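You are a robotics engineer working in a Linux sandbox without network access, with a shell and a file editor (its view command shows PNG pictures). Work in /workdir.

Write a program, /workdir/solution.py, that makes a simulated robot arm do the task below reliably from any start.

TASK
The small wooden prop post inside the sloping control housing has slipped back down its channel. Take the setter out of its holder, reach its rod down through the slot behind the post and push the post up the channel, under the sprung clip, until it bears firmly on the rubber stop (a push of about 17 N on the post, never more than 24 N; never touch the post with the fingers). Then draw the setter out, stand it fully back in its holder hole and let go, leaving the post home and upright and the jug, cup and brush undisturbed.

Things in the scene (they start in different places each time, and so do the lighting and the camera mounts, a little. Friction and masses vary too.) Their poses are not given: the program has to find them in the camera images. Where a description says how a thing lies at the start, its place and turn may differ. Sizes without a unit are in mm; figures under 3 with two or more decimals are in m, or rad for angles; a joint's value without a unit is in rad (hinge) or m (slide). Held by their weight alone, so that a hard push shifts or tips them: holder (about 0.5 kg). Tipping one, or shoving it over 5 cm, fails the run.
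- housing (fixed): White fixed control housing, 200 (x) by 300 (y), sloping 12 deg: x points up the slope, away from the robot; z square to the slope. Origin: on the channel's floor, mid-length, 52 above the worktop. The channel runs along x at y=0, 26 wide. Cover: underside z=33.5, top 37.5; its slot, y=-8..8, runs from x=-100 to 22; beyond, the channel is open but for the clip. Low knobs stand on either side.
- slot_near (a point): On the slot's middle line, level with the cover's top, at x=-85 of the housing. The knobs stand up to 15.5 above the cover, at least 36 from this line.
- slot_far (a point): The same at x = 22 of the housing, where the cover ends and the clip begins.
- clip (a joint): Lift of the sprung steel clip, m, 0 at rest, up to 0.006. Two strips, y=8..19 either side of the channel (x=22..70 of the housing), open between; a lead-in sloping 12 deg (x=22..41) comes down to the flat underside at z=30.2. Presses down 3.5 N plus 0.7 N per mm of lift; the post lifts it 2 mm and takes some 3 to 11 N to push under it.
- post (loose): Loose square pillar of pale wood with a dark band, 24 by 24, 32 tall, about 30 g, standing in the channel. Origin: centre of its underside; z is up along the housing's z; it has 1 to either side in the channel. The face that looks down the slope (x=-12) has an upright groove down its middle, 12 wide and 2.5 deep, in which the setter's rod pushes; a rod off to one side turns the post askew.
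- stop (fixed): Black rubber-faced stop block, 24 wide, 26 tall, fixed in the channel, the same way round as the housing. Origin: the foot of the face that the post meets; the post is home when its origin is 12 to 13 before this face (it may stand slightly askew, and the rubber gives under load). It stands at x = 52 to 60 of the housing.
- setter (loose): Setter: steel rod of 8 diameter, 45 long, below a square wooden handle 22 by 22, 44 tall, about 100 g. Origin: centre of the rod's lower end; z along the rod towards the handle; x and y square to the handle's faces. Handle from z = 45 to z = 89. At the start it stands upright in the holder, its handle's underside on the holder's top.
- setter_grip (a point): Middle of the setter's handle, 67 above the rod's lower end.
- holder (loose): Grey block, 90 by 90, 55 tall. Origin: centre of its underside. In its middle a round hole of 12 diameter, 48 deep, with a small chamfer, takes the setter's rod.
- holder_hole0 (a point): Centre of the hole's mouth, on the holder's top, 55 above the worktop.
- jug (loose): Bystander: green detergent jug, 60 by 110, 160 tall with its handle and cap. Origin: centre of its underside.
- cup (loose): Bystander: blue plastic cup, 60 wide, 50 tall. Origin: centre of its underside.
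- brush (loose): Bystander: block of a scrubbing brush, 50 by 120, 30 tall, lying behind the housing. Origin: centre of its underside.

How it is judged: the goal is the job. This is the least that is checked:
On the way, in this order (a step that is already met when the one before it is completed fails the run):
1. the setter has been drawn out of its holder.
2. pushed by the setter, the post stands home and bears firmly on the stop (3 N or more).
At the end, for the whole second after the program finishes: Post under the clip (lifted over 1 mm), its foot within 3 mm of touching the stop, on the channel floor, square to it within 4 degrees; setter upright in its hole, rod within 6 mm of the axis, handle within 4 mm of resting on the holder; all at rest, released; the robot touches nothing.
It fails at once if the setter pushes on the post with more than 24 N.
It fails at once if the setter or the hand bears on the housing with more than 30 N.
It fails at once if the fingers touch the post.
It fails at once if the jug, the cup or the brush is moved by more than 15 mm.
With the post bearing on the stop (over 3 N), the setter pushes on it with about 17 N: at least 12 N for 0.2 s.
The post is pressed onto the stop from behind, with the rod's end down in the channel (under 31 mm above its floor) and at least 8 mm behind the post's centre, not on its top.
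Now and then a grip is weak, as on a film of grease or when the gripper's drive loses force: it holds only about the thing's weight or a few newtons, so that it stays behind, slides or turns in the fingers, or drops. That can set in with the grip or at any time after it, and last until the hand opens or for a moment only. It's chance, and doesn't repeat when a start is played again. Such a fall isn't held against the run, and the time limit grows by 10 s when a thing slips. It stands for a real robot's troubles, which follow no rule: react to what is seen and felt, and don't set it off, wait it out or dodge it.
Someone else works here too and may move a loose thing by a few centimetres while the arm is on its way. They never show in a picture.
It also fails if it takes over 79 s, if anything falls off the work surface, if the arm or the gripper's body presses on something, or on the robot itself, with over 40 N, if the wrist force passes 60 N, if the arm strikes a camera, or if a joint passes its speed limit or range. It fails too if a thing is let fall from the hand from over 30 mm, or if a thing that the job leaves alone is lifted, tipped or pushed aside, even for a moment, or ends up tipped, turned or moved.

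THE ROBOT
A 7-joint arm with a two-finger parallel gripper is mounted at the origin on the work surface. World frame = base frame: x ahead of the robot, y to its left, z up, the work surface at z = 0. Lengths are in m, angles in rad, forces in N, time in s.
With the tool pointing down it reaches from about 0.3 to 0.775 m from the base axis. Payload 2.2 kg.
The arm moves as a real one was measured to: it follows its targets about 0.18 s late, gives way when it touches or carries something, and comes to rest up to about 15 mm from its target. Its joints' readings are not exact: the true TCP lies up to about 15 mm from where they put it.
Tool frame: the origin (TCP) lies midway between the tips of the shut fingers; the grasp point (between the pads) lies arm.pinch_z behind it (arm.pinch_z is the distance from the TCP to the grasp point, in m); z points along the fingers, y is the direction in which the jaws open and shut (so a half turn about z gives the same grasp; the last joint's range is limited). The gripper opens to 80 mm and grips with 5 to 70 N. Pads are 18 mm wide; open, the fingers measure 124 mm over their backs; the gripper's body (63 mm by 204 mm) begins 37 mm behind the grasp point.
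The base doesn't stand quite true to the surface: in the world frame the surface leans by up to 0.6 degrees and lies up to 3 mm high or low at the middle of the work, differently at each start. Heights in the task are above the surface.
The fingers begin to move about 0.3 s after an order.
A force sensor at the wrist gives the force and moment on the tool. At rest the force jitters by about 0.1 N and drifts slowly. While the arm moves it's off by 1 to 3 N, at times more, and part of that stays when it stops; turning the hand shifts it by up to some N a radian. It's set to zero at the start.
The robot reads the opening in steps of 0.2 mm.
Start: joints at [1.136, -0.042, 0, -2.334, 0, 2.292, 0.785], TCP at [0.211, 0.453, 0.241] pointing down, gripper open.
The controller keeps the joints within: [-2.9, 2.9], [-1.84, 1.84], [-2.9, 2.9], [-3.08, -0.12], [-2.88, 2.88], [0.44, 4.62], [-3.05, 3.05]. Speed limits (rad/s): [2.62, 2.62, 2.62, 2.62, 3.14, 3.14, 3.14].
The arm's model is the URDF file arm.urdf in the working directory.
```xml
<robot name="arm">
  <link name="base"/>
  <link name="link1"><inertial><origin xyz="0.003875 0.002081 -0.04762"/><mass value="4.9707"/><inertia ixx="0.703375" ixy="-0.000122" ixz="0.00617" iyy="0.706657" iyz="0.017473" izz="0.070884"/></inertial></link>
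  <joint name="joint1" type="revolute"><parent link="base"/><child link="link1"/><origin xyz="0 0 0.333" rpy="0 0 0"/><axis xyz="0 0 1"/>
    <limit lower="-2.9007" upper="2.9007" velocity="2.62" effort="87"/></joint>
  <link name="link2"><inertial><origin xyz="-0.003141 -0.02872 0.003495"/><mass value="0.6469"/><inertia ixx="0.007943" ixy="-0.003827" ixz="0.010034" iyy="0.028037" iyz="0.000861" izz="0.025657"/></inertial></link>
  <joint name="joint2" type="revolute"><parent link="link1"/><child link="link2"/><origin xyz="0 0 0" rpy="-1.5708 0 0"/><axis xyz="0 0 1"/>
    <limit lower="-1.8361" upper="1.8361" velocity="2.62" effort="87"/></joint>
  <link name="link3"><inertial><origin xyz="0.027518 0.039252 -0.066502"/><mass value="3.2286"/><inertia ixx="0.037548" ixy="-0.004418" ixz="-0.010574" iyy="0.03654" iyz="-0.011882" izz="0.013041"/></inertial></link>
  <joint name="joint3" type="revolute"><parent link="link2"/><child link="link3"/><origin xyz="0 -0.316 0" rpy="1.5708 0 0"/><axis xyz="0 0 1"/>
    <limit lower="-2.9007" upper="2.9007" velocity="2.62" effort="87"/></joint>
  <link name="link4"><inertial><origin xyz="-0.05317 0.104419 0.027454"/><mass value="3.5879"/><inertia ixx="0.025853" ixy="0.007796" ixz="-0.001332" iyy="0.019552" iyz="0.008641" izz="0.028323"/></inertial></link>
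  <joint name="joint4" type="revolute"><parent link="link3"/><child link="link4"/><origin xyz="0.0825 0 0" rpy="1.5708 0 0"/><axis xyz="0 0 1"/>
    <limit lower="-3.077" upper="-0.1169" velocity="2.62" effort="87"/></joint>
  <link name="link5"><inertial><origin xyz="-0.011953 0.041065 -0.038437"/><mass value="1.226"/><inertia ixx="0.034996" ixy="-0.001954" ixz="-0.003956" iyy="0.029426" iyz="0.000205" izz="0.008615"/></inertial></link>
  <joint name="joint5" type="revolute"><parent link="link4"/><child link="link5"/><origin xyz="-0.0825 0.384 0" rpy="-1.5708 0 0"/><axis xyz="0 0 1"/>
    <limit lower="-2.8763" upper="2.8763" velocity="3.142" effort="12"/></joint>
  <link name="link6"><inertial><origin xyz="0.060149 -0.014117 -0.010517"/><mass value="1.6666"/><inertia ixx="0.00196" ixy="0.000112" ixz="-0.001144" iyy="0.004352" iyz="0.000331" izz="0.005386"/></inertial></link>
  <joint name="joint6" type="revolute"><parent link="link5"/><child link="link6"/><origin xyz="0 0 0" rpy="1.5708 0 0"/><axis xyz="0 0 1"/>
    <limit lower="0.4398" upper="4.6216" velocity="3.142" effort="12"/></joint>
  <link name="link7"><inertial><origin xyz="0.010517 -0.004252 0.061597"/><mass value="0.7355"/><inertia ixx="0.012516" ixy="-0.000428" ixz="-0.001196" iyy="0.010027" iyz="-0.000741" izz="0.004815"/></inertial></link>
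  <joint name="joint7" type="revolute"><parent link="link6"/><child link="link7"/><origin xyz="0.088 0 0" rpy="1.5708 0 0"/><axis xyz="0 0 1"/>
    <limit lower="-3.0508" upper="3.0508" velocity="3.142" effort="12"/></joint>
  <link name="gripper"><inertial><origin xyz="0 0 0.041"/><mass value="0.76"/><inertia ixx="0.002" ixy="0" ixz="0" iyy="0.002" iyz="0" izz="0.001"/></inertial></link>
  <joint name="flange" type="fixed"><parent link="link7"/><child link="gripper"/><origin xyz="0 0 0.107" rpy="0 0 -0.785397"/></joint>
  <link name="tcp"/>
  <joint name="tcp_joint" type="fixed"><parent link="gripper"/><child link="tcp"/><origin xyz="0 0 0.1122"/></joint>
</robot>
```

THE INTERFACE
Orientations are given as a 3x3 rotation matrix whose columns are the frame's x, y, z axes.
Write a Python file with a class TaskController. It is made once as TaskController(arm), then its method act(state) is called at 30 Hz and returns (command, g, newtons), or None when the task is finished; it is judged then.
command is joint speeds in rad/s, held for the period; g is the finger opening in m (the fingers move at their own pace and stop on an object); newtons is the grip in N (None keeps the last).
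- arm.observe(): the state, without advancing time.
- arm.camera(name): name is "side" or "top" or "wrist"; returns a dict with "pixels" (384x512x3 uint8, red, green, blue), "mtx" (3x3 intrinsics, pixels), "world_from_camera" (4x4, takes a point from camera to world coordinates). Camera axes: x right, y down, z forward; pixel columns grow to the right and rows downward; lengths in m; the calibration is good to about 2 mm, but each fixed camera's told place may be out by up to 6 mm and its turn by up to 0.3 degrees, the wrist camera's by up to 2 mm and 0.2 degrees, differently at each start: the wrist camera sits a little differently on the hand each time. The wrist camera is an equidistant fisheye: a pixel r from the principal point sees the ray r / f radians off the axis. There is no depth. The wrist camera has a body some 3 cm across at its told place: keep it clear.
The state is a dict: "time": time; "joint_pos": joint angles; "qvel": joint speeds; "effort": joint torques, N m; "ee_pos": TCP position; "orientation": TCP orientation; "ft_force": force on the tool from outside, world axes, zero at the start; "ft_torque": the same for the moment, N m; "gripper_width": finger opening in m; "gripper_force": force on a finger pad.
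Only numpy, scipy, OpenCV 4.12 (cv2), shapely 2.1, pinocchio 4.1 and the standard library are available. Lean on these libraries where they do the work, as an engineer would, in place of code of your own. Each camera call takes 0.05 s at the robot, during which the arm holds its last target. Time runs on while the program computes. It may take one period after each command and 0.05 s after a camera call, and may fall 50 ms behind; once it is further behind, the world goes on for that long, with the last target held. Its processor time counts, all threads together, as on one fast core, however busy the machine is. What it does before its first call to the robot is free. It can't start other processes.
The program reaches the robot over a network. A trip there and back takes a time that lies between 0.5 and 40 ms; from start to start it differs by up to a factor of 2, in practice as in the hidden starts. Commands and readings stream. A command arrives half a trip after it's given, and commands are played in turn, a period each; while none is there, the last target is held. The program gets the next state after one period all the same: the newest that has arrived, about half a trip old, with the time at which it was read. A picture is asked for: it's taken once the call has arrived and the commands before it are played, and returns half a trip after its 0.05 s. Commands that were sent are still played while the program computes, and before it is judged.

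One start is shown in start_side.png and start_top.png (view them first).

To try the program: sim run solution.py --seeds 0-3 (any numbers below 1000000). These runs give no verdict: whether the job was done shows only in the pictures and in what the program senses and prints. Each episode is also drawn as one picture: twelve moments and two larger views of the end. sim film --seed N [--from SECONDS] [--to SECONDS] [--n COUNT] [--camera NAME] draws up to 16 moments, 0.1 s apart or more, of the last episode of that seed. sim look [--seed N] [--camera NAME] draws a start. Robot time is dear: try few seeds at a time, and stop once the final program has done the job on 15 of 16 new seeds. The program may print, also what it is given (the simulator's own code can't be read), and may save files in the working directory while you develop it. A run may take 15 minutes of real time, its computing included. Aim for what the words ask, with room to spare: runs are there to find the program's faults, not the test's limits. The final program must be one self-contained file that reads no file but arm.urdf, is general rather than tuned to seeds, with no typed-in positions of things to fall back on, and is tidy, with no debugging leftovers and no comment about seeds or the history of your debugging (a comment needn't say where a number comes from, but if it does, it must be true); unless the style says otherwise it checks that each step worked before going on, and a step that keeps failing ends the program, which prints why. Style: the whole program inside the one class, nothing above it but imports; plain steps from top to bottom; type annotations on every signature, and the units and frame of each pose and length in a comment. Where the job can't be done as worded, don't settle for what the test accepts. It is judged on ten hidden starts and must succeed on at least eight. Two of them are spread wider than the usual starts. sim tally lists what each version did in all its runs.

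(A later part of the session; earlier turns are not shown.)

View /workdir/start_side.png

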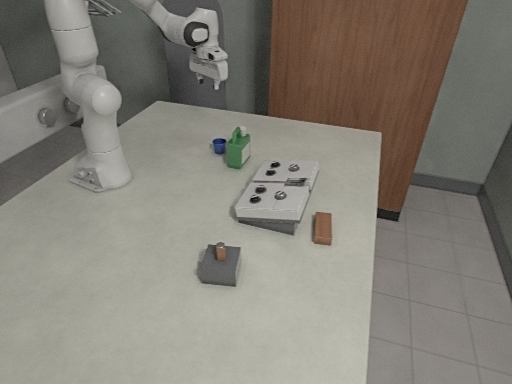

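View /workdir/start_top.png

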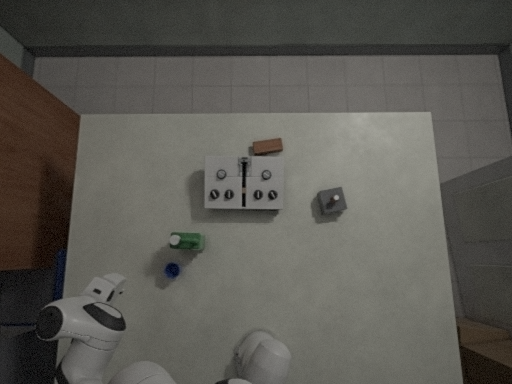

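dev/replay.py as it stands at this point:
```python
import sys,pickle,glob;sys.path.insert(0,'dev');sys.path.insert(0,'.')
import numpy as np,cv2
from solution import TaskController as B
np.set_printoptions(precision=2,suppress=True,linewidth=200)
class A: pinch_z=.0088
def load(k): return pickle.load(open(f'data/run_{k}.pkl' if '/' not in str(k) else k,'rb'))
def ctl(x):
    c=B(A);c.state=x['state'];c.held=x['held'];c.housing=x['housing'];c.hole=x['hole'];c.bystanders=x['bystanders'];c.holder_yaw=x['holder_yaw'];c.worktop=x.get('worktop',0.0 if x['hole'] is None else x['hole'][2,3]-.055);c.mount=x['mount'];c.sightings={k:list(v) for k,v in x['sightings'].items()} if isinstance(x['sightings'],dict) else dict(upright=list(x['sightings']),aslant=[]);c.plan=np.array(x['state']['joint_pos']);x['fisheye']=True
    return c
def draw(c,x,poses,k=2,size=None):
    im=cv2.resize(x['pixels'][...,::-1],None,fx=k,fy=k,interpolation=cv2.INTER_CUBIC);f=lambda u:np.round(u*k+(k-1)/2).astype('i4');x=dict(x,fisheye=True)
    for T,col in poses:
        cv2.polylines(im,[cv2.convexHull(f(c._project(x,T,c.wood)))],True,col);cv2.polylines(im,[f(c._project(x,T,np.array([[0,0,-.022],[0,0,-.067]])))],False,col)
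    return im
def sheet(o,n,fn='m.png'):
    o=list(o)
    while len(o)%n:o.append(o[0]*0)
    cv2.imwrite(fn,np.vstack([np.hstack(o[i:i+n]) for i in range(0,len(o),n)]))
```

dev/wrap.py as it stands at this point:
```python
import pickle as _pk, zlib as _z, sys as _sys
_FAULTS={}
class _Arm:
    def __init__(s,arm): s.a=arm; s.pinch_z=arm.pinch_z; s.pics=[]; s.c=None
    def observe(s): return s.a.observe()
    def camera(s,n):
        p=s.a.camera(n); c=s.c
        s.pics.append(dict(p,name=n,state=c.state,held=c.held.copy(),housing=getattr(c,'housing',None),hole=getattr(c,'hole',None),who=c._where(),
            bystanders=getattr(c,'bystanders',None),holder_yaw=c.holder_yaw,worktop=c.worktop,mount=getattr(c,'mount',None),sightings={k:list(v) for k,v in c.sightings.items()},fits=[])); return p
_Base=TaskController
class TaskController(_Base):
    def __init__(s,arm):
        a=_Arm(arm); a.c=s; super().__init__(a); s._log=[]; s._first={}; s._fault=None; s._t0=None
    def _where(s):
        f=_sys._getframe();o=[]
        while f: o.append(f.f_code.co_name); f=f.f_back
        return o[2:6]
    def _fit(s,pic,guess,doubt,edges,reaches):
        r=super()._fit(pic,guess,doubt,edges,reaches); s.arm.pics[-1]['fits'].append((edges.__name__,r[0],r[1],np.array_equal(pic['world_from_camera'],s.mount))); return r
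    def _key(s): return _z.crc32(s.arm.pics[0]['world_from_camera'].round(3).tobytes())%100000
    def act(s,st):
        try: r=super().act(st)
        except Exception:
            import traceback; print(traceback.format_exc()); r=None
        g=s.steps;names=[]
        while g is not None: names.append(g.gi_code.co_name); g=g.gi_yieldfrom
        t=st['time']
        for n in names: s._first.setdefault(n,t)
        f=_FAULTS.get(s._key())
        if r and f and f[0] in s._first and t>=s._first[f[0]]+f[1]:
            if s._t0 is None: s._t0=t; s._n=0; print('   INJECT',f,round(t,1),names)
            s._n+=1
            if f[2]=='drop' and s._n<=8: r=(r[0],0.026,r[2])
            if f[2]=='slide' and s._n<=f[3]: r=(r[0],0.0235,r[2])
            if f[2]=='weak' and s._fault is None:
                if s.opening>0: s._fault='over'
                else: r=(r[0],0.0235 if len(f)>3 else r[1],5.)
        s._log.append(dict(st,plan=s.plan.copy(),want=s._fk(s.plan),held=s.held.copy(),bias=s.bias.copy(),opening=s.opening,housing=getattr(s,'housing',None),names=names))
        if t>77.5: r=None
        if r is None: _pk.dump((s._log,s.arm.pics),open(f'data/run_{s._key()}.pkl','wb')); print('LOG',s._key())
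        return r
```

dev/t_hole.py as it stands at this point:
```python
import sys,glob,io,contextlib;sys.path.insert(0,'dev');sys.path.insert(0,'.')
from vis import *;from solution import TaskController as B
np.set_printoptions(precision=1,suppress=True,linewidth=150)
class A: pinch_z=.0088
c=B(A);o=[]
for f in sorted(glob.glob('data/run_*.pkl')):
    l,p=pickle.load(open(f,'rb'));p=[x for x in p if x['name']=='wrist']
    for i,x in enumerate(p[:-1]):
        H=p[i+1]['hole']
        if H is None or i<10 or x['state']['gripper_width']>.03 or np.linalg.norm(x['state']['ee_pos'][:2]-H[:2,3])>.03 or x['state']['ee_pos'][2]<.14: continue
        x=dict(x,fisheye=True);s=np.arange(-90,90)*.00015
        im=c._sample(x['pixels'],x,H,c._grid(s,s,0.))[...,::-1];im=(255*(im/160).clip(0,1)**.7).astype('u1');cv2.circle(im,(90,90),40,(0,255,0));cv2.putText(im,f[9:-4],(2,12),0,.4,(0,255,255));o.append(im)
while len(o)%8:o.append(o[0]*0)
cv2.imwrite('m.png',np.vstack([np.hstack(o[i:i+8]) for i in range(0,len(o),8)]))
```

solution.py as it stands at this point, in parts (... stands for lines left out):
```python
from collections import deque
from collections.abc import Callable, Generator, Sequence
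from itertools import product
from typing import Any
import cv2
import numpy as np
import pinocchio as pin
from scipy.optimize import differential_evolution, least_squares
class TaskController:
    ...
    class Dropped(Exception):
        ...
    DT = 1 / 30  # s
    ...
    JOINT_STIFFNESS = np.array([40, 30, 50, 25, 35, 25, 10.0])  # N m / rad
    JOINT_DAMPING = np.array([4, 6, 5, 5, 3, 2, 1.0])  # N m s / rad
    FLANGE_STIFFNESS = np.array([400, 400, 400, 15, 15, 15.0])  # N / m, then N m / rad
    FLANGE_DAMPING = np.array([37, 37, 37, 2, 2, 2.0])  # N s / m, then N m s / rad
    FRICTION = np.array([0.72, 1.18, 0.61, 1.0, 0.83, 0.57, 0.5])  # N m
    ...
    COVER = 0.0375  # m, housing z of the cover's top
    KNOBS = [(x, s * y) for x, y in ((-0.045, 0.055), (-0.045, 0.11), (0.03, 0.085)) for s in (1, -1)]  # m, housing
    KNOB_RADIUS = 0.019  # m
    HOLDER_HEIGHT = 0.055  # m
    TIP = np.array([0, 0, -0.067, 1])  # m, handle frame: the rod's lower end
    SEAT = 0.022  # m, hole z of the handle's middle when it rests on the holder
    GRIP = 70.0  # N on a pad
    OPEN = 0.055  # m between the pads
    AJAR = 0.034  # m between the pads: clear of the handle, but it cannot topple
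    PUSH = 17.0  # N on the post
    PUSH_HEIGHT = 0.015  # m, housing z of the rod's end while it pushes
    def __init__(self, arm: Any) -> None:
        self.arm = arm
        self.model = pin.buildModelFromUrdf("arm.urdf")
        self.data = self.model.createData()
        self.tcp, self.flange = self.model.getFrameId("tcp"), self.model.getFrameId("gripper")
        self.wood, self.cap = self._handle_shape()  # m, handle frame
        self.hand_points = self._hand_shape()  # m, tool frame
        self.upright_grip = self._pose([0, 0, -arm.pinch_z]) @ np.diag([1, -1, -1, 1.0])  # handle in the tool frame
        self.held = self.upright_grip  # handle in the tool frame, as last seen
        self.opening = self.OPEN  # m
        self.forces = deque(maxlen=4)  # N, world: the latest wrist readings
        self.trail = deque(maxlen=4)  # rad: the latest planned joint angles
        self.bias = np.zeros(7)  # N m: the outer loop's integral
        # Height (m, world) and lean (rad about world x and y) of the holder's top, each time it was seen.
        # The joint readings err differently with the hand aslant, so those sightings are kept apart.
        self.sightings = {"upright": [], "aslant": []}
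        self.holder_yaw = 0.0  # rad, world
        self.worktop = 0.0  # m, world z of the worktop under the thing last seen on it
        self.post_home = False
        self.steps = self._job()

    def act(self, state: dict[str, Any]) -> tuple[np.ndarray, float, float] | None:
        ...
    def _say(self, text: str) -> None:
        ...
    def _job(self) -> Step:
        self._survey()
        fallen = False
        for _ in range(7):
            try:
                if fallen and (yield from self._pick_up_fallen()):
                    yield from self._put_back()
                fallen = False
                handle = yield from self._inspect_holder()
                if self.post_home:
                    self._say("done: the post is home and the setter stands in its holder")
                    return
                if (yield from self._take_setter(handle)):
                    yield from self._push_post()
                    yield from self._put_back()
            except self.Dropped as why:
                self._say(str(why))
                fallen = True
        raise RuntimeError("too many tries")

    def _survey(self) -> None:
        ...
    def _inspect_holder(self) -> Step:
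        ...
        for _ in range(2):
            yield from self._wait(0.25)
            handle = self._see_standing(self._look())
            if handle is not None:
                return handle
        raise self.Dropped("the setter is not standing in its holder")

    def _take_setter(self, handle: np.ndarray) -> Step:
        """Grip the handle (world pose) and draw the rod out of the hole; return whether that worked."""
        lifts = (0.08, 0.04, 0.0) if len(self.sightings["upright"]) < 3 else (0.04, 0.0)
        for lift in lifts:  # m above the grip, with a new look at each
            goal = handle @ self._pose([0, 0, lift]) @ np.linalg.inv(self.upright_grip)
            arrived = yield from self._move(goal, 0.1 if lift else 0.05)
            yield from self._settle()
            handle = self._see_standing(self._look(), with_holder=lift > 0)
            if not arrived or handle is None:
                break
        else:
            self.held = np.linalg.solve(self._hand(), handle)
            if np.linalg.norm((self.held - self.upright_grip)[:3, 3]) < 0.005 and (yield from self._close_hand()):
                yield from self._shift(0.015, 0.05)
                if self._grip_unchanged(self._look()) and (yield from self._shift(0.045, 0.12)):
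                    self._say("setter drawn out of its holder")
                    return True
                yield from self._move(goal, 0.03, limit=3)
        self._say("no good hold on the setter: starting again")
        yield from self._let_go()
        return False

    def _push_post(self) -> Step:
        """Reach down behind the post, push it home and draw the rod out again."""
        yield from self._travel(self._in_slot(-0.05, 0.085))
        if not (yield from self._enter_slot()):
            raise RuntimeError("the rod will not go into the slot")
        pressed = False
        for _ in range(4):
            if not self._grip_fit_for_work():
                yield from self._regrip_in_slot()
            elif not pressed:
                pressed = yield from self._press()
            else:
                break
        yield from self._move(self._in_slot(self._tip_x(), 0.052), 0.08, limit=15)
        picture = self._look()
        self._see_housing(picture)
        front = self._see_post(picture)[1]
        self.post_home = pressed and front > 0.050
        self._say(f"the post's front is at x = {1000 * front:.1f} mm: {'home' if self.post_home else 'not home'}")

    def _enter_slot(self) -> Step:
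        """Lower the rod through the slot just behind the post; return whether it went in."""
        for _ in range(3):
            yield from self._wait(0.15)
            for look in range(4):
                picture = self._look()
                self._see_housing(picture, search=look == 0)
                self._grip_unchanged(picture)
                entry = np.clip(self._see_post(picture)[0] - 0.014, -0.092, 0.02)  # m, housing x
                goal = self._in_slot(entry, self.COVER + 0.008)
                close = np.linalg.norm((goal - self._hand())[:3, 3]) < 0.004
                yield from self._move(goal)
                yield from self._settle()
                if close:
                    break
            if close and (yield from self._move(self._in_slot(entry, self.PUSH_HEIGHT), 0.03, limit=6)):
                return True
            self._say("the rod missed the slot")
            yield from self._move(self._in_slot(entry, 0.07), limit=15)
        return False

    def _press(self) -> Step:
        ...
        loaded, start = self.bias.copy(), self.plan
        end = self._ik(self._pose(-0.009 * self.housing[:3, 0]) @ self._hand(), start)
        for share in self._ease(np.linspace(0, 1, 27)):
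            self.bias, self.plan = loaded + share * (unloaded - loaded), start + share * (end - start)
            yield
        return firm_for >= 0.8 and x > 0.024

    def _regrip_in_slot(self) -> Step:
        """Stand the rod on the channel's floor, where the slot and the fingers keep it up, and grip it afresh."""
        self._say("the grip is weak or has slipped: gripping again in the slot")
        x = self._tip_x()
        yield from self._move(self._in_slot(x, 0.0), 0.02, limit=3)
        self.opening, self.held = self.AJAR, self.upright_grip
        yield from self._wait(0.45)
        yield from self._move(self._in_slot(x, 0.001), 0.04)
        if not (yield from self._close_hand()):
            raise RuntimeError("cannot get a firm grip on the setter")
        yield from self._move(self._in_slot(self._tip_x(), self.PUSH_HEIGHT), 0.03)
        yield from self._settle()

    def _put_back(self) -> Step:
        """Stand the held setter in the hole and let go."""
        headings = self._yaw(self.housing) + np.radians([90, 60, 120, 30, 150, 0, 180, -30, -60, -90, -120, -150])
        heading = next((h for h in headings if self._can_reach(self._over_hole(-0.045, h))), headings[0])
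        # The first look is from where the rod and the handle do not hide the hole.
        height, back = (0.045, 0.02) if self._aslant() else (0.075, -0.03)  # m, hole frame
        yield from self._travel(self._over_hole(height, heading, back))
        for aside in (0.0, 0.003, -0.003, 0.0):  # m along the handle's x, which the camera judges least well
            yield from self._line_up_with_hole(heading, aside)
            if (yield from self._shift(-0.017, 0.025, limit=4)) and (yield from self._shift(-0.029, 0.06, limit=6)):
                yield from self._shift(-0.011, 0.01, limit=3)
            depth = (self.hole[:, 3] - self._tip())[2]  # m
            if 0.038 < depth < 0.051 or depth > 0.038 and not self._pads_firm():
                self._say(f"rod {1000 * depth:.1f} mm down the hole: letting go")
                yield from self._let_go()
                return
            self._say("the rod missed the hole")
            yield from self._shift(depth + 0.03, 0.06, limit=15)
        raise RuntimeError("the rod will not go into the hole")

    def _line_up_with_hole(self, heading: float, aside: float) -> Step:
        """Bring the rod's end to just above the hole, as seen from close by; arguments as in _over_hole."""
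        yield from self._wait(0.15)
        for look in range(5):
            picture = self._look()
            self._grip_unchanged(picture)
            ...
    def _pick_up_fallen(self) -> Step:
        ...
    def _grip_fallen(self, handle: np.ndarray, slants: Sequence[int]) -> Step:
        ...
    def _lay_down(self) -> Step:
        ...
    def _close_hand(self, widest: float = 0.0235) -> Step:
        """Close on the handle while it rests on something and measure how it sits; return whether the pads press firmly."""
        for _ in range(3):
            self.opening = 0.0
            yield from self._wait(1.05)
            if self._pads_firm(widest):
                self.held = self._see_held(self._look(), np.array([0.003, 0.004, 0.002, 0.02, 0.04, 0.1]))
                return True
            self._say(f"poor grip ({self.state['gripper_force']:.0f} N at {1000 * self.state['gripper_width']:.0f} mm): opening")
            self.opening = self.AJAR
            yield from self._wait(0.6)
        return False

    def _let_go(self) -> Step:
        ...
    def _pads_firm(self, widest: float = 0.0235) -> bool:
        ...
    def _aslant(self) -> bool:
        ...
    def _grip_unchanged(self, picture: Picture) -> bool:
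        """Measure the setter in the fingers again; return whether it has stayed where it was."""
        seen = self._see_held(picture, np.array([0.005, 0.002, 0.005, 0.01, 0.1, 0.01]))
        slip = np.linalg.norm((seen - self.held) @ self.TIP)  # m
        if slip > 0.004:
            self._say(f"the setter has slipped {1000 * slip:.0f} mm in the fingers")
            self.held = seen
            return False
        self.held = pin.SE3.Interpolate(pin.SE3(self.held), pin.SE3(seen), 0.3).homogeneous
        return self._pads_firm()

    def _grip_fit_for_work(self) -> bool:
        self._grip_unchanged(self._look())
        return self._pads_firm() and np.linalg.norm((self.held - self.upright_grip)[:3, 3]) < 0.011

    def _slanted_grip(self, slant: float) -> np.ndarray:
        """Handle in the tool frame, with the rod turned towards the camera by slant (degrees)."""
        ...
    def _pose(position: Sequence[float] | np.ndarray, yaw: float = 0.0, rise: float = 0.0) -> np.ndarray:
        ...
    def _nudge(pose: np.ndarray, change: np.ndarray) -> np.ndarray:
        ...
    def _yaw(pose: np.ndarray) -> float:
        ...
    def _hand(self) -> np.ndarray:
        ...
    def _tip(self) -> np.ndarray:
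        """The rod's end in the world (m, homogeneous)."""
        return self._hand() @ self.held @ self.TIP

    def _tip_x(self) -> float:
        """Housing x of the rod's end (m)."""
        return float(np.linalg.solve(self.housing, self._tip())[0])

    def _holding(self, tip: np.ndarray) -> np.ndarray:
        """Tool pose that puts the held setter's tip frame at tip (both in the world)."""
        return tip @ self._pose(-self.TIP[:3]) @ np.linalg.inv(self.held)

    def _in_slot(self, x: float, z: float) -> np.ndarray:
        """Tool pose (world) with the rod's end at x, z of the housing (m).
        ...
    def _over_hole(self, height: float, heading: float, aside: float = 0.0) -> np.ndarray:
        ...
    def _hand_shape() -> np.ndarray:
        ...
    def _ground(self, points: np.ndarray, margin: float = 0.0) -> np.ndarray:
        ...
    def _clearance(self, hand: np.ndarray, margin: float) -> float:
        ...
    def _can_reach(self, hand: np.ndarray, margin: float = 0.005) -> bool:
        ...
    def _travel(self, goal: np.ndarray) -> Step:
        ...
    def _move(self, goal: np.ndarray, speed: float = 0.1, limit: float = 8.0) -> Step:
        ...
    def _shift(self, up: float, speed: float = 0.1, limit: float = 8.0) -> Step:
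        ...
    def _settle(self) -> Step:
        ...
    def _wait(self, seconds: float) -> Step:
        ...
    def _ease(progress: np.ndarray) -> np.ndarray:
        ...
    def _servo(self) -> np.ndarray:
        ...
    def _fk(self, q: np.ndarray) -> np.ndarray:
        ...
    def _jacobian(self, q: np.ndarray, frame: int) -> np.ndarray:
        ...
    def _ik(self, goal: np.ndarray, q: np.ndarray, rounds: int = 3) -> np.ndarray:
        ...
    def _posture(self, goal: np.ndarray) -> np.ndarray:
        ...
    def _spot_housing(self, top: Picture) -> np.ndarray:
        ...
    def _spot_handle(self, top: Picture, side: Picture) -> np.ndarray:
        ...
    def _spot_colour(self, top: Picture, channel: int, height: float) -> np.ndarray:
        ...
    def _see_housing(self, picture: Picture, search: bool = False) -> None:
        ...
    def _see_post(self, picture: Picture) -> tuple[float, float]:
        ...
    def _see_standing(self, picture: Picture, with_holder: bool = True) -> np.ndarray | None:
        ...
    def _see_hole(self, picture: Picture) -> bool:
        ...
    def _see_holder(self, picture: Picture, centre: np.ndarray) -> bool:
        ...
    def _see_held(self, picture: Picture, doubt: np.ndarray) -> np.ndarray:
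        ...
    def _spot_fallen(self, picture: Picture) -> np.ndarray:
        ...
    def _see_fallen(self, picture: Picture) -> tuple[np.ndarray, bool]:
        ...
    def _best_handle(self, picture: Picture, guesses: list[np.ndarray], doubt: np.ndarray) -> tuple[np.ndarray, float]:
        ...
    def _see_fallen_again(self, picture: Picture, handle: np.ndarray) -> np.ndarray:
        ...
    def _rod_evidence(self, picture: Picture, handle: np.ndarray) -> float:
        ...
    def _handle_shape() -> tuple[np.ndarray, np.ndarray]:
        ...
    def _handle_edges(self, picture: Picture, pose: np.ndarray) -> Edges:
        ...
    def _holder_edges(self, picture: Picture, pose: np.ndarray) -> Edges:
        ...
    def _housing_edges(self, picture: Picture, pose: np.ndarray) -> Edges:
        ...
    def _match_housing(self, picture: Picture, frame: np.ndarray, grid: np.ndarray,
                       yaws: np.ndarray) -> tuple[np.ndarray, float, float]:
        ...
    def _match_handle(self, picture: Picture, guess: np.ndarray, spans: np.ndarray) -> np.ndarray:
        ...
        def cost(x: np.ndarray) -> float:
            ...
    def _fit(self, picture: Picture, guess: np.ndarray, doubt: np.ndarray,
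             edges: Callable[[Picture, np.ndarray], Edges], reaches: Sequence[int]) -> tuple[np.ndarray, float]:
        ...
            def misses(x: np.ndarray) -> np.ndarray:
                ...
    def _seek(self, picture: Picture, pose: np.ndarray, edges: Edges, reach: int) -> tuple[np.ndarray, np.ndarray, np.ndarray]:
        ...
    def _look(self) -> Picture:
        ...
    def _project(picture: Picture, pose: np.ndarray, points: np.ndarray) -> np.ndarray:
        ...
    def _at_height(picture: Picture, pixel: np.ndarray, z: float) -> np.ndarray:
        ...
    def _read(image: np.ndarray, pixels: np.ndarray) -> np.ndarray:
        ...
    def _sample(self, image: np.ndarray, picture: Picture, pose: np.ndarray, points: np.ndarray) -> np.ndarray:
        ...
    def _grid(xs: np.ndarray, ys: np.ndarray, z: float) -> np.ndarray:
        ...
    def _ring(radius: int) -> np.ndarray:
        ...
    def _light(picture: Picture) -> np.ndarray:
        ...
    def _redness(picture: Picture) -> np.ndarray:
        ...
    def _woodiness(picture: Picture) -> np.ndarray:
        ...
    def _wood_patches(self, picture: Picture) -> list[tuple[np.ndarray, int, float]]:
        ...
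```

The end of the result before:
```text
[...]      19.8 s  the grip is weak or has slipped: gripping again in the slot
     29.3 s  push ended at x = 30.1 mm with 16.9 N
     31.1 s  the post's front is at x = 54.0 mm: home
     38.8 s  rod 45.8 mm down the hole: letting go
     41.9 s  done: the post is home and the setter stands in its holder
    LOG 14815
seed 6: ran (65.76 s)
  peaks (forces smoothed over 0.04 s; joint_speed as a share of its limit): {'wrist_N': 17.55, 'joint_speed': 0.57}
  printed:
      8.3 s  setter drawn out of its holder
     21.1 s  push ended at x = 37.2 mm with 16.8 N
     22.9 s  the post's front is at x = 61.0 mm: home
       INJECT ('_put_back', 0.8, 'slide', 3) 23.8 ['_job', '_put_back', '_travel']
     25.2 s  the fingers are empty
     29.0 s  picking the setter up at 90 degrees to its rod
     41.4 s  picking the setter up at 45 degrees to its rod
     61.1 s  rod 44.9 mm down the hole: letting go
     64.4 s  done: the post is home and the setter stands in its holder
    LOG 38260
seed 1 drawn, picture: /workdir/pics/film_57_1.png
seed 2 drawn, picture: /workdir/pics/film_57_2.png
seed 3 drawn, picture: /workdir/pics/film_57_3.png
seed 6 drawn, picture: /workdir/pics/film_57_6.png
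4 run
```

```bash
cd /workdir && python3 - <<'E'
import pickle,numpy as np
np.set_printoptions(precision=2,suppress=True,linewidth=200)
for k in (15544,22229,38260):
    l,p=pickle.load(open(f'data/run_{k}.pkl','rb'));last=None;o=[]
    for x in l:
        n=x['names'][1:]
        n=[a for a in n if a not in('_wait','_settle')]
        if n!=last: o.append(f"{x['time']:.1f} {'/'.join(a.strip('_') for a in n[-2:])}");last=n
    print(k,' | '.join(o)); print()
E
```

View /workdir/pics/film_57_6.png

```text
15544 0.0 inspect_holder/travel | 4.0 inspect_holder | 4.3 take_setter/move | 5.2 take_setter | 5.4 take_setter/move | 6.3 take_setter | 6.6 take_setter/move | 7.8 take_setter | 8.0 take_setter/close_hand | 9.1 shift/move | 10.7 push_post/travel | 13.1 push_post/enter_slot | 13.2 pick_up_fallen/travel | 15.3 pick_up_fallen | 15.5 pick_up_fallen/travel | 16.9 pick_up_fallen | 17.1 grip_fallen/travel | 21.1 pick_up_fallen/grip_fallen | 21.2 grip_fallen/move | 23.0 grip_fallen/close_hand | 24.0 shift/move | 24.9 put_back/travel | 29.4 put_back/line_up_with_hole | 29.6 line_up_with_hole/move | 30.2 put_back/line_up_with_hole | 31.0 line_up_with_hole/move | 31.6 put_back/line_up_with_hole | 31.9 shift/move | 35.2 put_back/let_go | 35.9 shift/move | 36.8 inspect_holder/travel | 38.8 inspect_holder | 39.0 take_setter/move | 40.4 take_setter | 40.6 take_setter/move | 41.8 take_setter | 42.0 take_setter/close_hand | 43.1 shift/move | 44.6 push_post/travel | 47.0 push_post/enter_slot | 47.2 enter_slot/move | 48.0 push_post/enter_slot | 48.3 enter_slot/move | 48.7 push_post/enter_slot | 48.9 enter_slot/move | 50.3 push_post/press | 58.4 push_post/move | 59.3 put_back/travel | 62.0 put_back/line_up_with_hole | 62.1 line_up_with_hole/move | 63.1 put_back/line_up_with_hole | 63.2 line_up_with_hole/move | 63.9 put_back/line_up_with_hole | 64.0 shift/move | 67.6 put_back/let_go | 68.3 shift/move | 69.2 inspect_holder/travel | 70.5 inspect_holder | 70.7 

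22229 0.0 inspect_holder/travel | 1.6 inspect_holder | 1.9 take_setter/move | 3.6 take_setter | 3.7 take_setter/move | 4.5 take_setter | 4.8 take_setter/move | 6.0 take_setter | 6.2 take_setter/close_hand | 9.0 shift/move | 10.5 push_post/travel | 12.3 push_post/enter_slot | 12.4 enter_slot/move | 13.2 push_post/enter_slot | 13.5 pick_up_fallen/travel | 16.1 pick_up_fallen | 16.3 pick_up_fallen/travel | 17.9 pick_up_fallen | 18.1 grip_fallen/travel | 20.7 pick_up_fallen/grip_fallen | 21.0 grip_fallen/move | 22.8 grip_fallen/close_hand | 23.8 shift/move | 24.8 lay_down/travel | 26.9 shift/move | 28.2 lay_down/let_go | 28.9 shift/move | 29.8 pick_up_fallen/travel | 31.7 pick_up_fallen | 31.9 grip_fallen/travel | 38.0 pick_up_fallen/grip_fallen | 38.6 grip_fallen/move | 40.3 grip_fallen/close_hand | 41.4 shift/move | 42.3 put_back/travel | 46.4 put_back/line_up_with_hole | 46.5 line_up_with_hole/move | 47.2 put_back/line_up_with_hole | 47.7 line_up_with_hole/move | 48.4 put_back/line_up_with_hole | 48.5 shift/move | 51.6 put_back/let_go | 52.3 shift/move | 53.2 inspect_holder/travel | 54.6 inspect_holder | 54.9 take_setter/move | 56.2 take_setter | 56.4 take_setter/move | 57.6 take_setter | 57.7 take_setter/close_hand | 58.9 shift/move | 60.4 push_post/travel | 62.1 push_post/enter_slot | 62.3 enter_slot/move | 63.1 push_post/enter_slot | 63.4 enter_slot/move | 63.8 push_post/enter_slot | 64.0 enter_slot/move | 65.4 push_post/press | 74.2 push_post/move | 75.2 put_back/travel | 77.4 put_back/line_up_with_hole

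38260 0.0 inspect_holder/travel | 1.7 inspect_holder | 2.0 take_setter/move | 3.0 take_setter | 3.1 take_setter/move | 4.0 take_setter | 4.2 take_setter/move | 5.5 take_setter | 5.6 take_setter/close_hand | 6.7 shift/move | 8.3 push_post/travel | 10.0 push_post/enter_slot | 10.2 enter_slot/move | 10.9 push_post/enter_slot | 11.2 enter_slot/move | 11.7 push_post/enter_slot | 11.8 enter_slot/move | 13.2 push_post/press | 22.0 push_post/move | 22.9 put_back/travel | 25.1 put_back/line_up_with_hole | 25.2 pick_up_fallen/travel | 27.2 pick_up_fallen | 27.4 pick_up_fallen/travel | 28.8 pick_up_fallen | 29.0 grip_fallen/travel | 31.0 pick_up_fallen/grip_fallen | 31.3 grip_fallen/move | 33.1 grip_fallen/close_hand | 34.1 shift/move | 35.0 lay_down/travel | 37.2 shift/move | 38.4 lay_down/let_go | 39.1 shift/move | 40.0 pick_up_fallen/travel | 41.2 pick_up_fallen | 41.4 grip_fallen/travel | 47.9 pick_up_fallen/grip_fallen | 48.2 grip_fallen/move | 50.0 grip_fallen/close_hand | 51.0 shift/move | 51.9 put_back/travel | 56.0 put_back/line_up_with_hole | 56.1 line_up_with_hole/move | 57.0 put_back/line_up_with_hole | 57.2 line_up_with_hole/move | 57.8 put_back/line_up_with_hole | 58.0 shift/move | 61.1 put_back/let_go | 61.8 shift/move | 62.7 inspect_holder/travel | 64.1 inspect_holder | 64.4
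```

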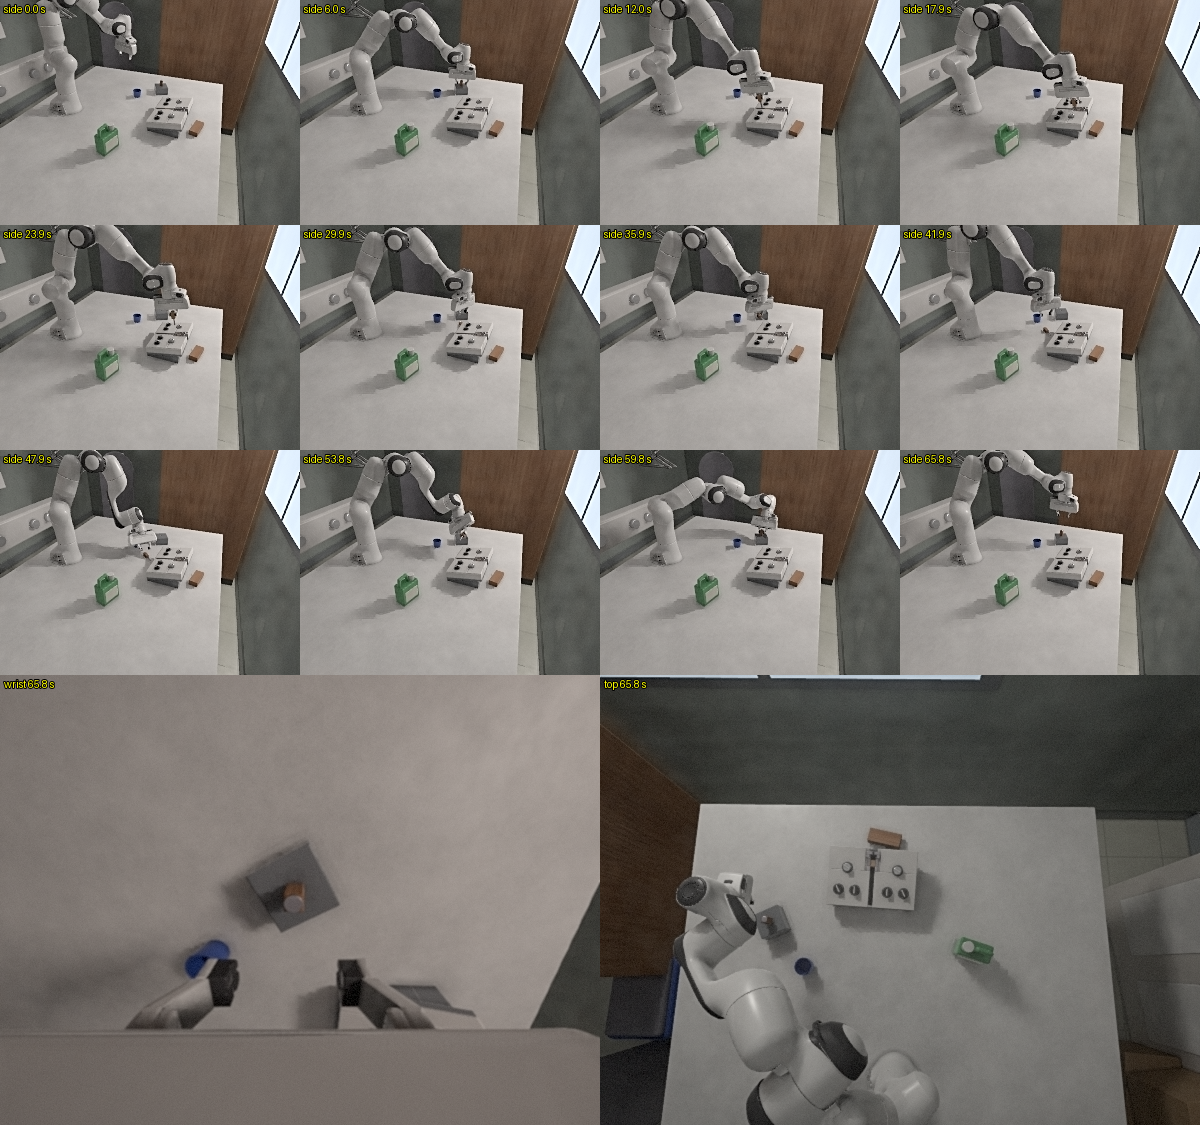

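```bash
cd /workdir && cp solution.py dev/solution_v10.py && python3 - <<'E'
s=open('solution.py').read()
def rep(a,b):
    global s
    assert s.count(a)==1,(s.count(a),a)
    s=s.replace(a,b)
rep('''        self.opening = self.OPEN  # m
''','''        self.slipped = False  # since the hand last closed
        self.opening = self.OPEN  # m
''')
rep('''        pressed = False
        for _ in range(4):
            if not self._grip_fit_for_work():
                yield from self._regrip_in_slot()
            elif not pressed:
                pressed = yield from self._press()
            else:
                break
        yield from self._move(self._in_slot(self._tip_x(), 0.052), 0.08, limit=15)
        picture = self._look()
        self._see_housing(picture)
        front = self._see_post(picture)[1]
        self.post_home = pressed and front > 0.050
        self._say(f"the post's front is at x = {1000 * front:.1f} mm: {'home' if self.post_home else 'not home'}")
''','''        for _ in range(4):
            yield from self._regrip_if_needed()
            self.post_home = yield from self._press()
            if self.post_home:
                break
        else:
            raise RuntimeError("the post will not go home")
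        for height in (0.028, 0.052):  # m, housing z of the rod's end; at the first it is still in the slot
            yield from self._regrip_if_needed()
            yield from self._move(self._in_slot(self._tip_x(), height), 0.06, limit=15)
        picture = self._look()
        self._check_grip(picture)
        self._see_housing(picture)
        front = self._see_post(picture)[1]  # m, housing x
        self.post_home = front > 0.050
        self._say(f"the post's front is at x = {1000 * front:.1f} mm: {'home' if self.post_home else 'not home'}")
''')
rep('''    def _regrip_in_slot(self) -> Step:
        """Stand the rod on the channel's floor, where the slot and the fingers keep it up, and grip it afresh."""
''','''    def _regrip_if_needed(self) -> Step:
        """If the grip is poor, stand the rod in the channel, where the slot keeps it up, and grip it afresh."""
        if self._check_grip(self._look()):
            return
''')
rep('''            if (yield from self._shift(-0.017, 0.025, limit=4)) and (yield from self._shift(-0.029, 0.06, limit=6)):
                yield from self._shift(-0.011, 0.01, limit=3)
            depth = (self.hole[:, 3] - self._tip())[2]  # m
''','''            entered = yield from self._shift(-0.017, 0.025, limit=4)
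            self._check_grip(self._look())  # in a weak grip, a rod that misses the hole slides up without much force
            if entered and self._depth() > 0.004 and (yield from self._shift(-0.029, 0.06, limit=6)):
                yield from self._shift(-0.011, 0.01, limit=3)
            depth = self._depth()
''')
rep('''depth > 0.038 and not self._pads_firm():''','''depth > 0.038 and (self.slipped or not self._pads_firm()):''')
rep('''    def _holding(self''','''    def _depth(self) -> float:
        """How far (m) the rod's end is below the hole's mouth."""
        return float((self.hole[:, 3] - self._tip())[2])

    def _holding(self''')
rep('''0.02, 0.04, 0.1]))
                return True
''','''0.02, 0.04, 0.1]))
                self.slipped = False
                return True
''')
rep('''        """Measure the setter in the fingers again; return whether it has stayed where it was."""''','''        """Measure the setter in the fingers again; return whether it is held firmly and has not slipped."""''')
rep('''            self.held = seen
            return False
        self.held = pin.SE3.Interpolate(pin.SE3(self.held), pin.SE3(seen), 0.3).homogeneous
        return self._pads_firm()

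    def _grip_fit_for_work(self) -> bool:
        self._grip_unchanged(self._look())
        return self._pads_firm() and np.linalg.norm((self.held - self.upright_grip)[:3, 3]) < 0.011
''','''            self.held, self.slipped = seen, True
        else:
            self.held = pin.SE3.Interpolate(pin.SE3(self.held), pin.SE3(seen), 0.3).homogeneous
        return self._pads_firm() and not self.slipped
''')
s=s.replace('_grip_unchanged','_check_grip')
open('solution.py','w').write(s)
w=open('dev/wrap.py').read()
w=w.replace("            if f[2]=='drop'","            if f[2]=='shift' and s._n==1: s.hole=s._pose(f[3])@s.hole\n            if f[2]=='drop'")
open('dev/wrap.py','w').write(w)
E
python3 - <<'E'
import sys;sys.path.insert(0,'/workdir/dev')
import os;os.chdir('/workdir')
from replay import *
# how large are the apparent slips in runs without any real one?
for f in sorted(glob.glob('data/run_*.pkl')):
    l,p=pickle.load(open(f,'rb'));o=[]
    for x in p:
        if x['who'][1] in('_take_setter','_enter_slot','_press','_grip_fit_for_work','_line_up_with_hole'):
            for q in x['fits']:
                if len(q)>3 and q[3]: o.append(1000*np.linalg.norm((q[1]-x['held'])@B.TIP))
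    if o: print(f,len(o),np.sort(o)[-5:])
E
```

```text
data/run_12507.pkl 11 [0.34 0.51 0.63 0.72 0.99]
data/run_13899.pkl 11 [0.82 0.84 0.93 1.26 1.28]
data/run_14815.pkl 16 [0.52 0.53 0.73 0.78 1.32]
data/run_15544.pkl 15 [0.84 1.01 1.14 1.16 1.29]
data/run_16299.pkl 9 [0.46 0.73 0.8  0.81 0.89]
data/run_22229.pkl 15 [0.57 0.68 0.77 0.89 1.05]
data/run_24222.pkl 3 [ 0.    1.08 61.81]
data/run_38260.pkl 13 [0.68 0.76 0.76 1.12 1.18]
data/run_46586.pkl 13 [0.62 0.67 0.7  0.87 1.49]
data/run_47841.pkl 10 [0.44 0.54 0.67 0.87 1.05]
data/run_480.pkl 16 [0.91 0.99 1.   1.59 2.49]
```

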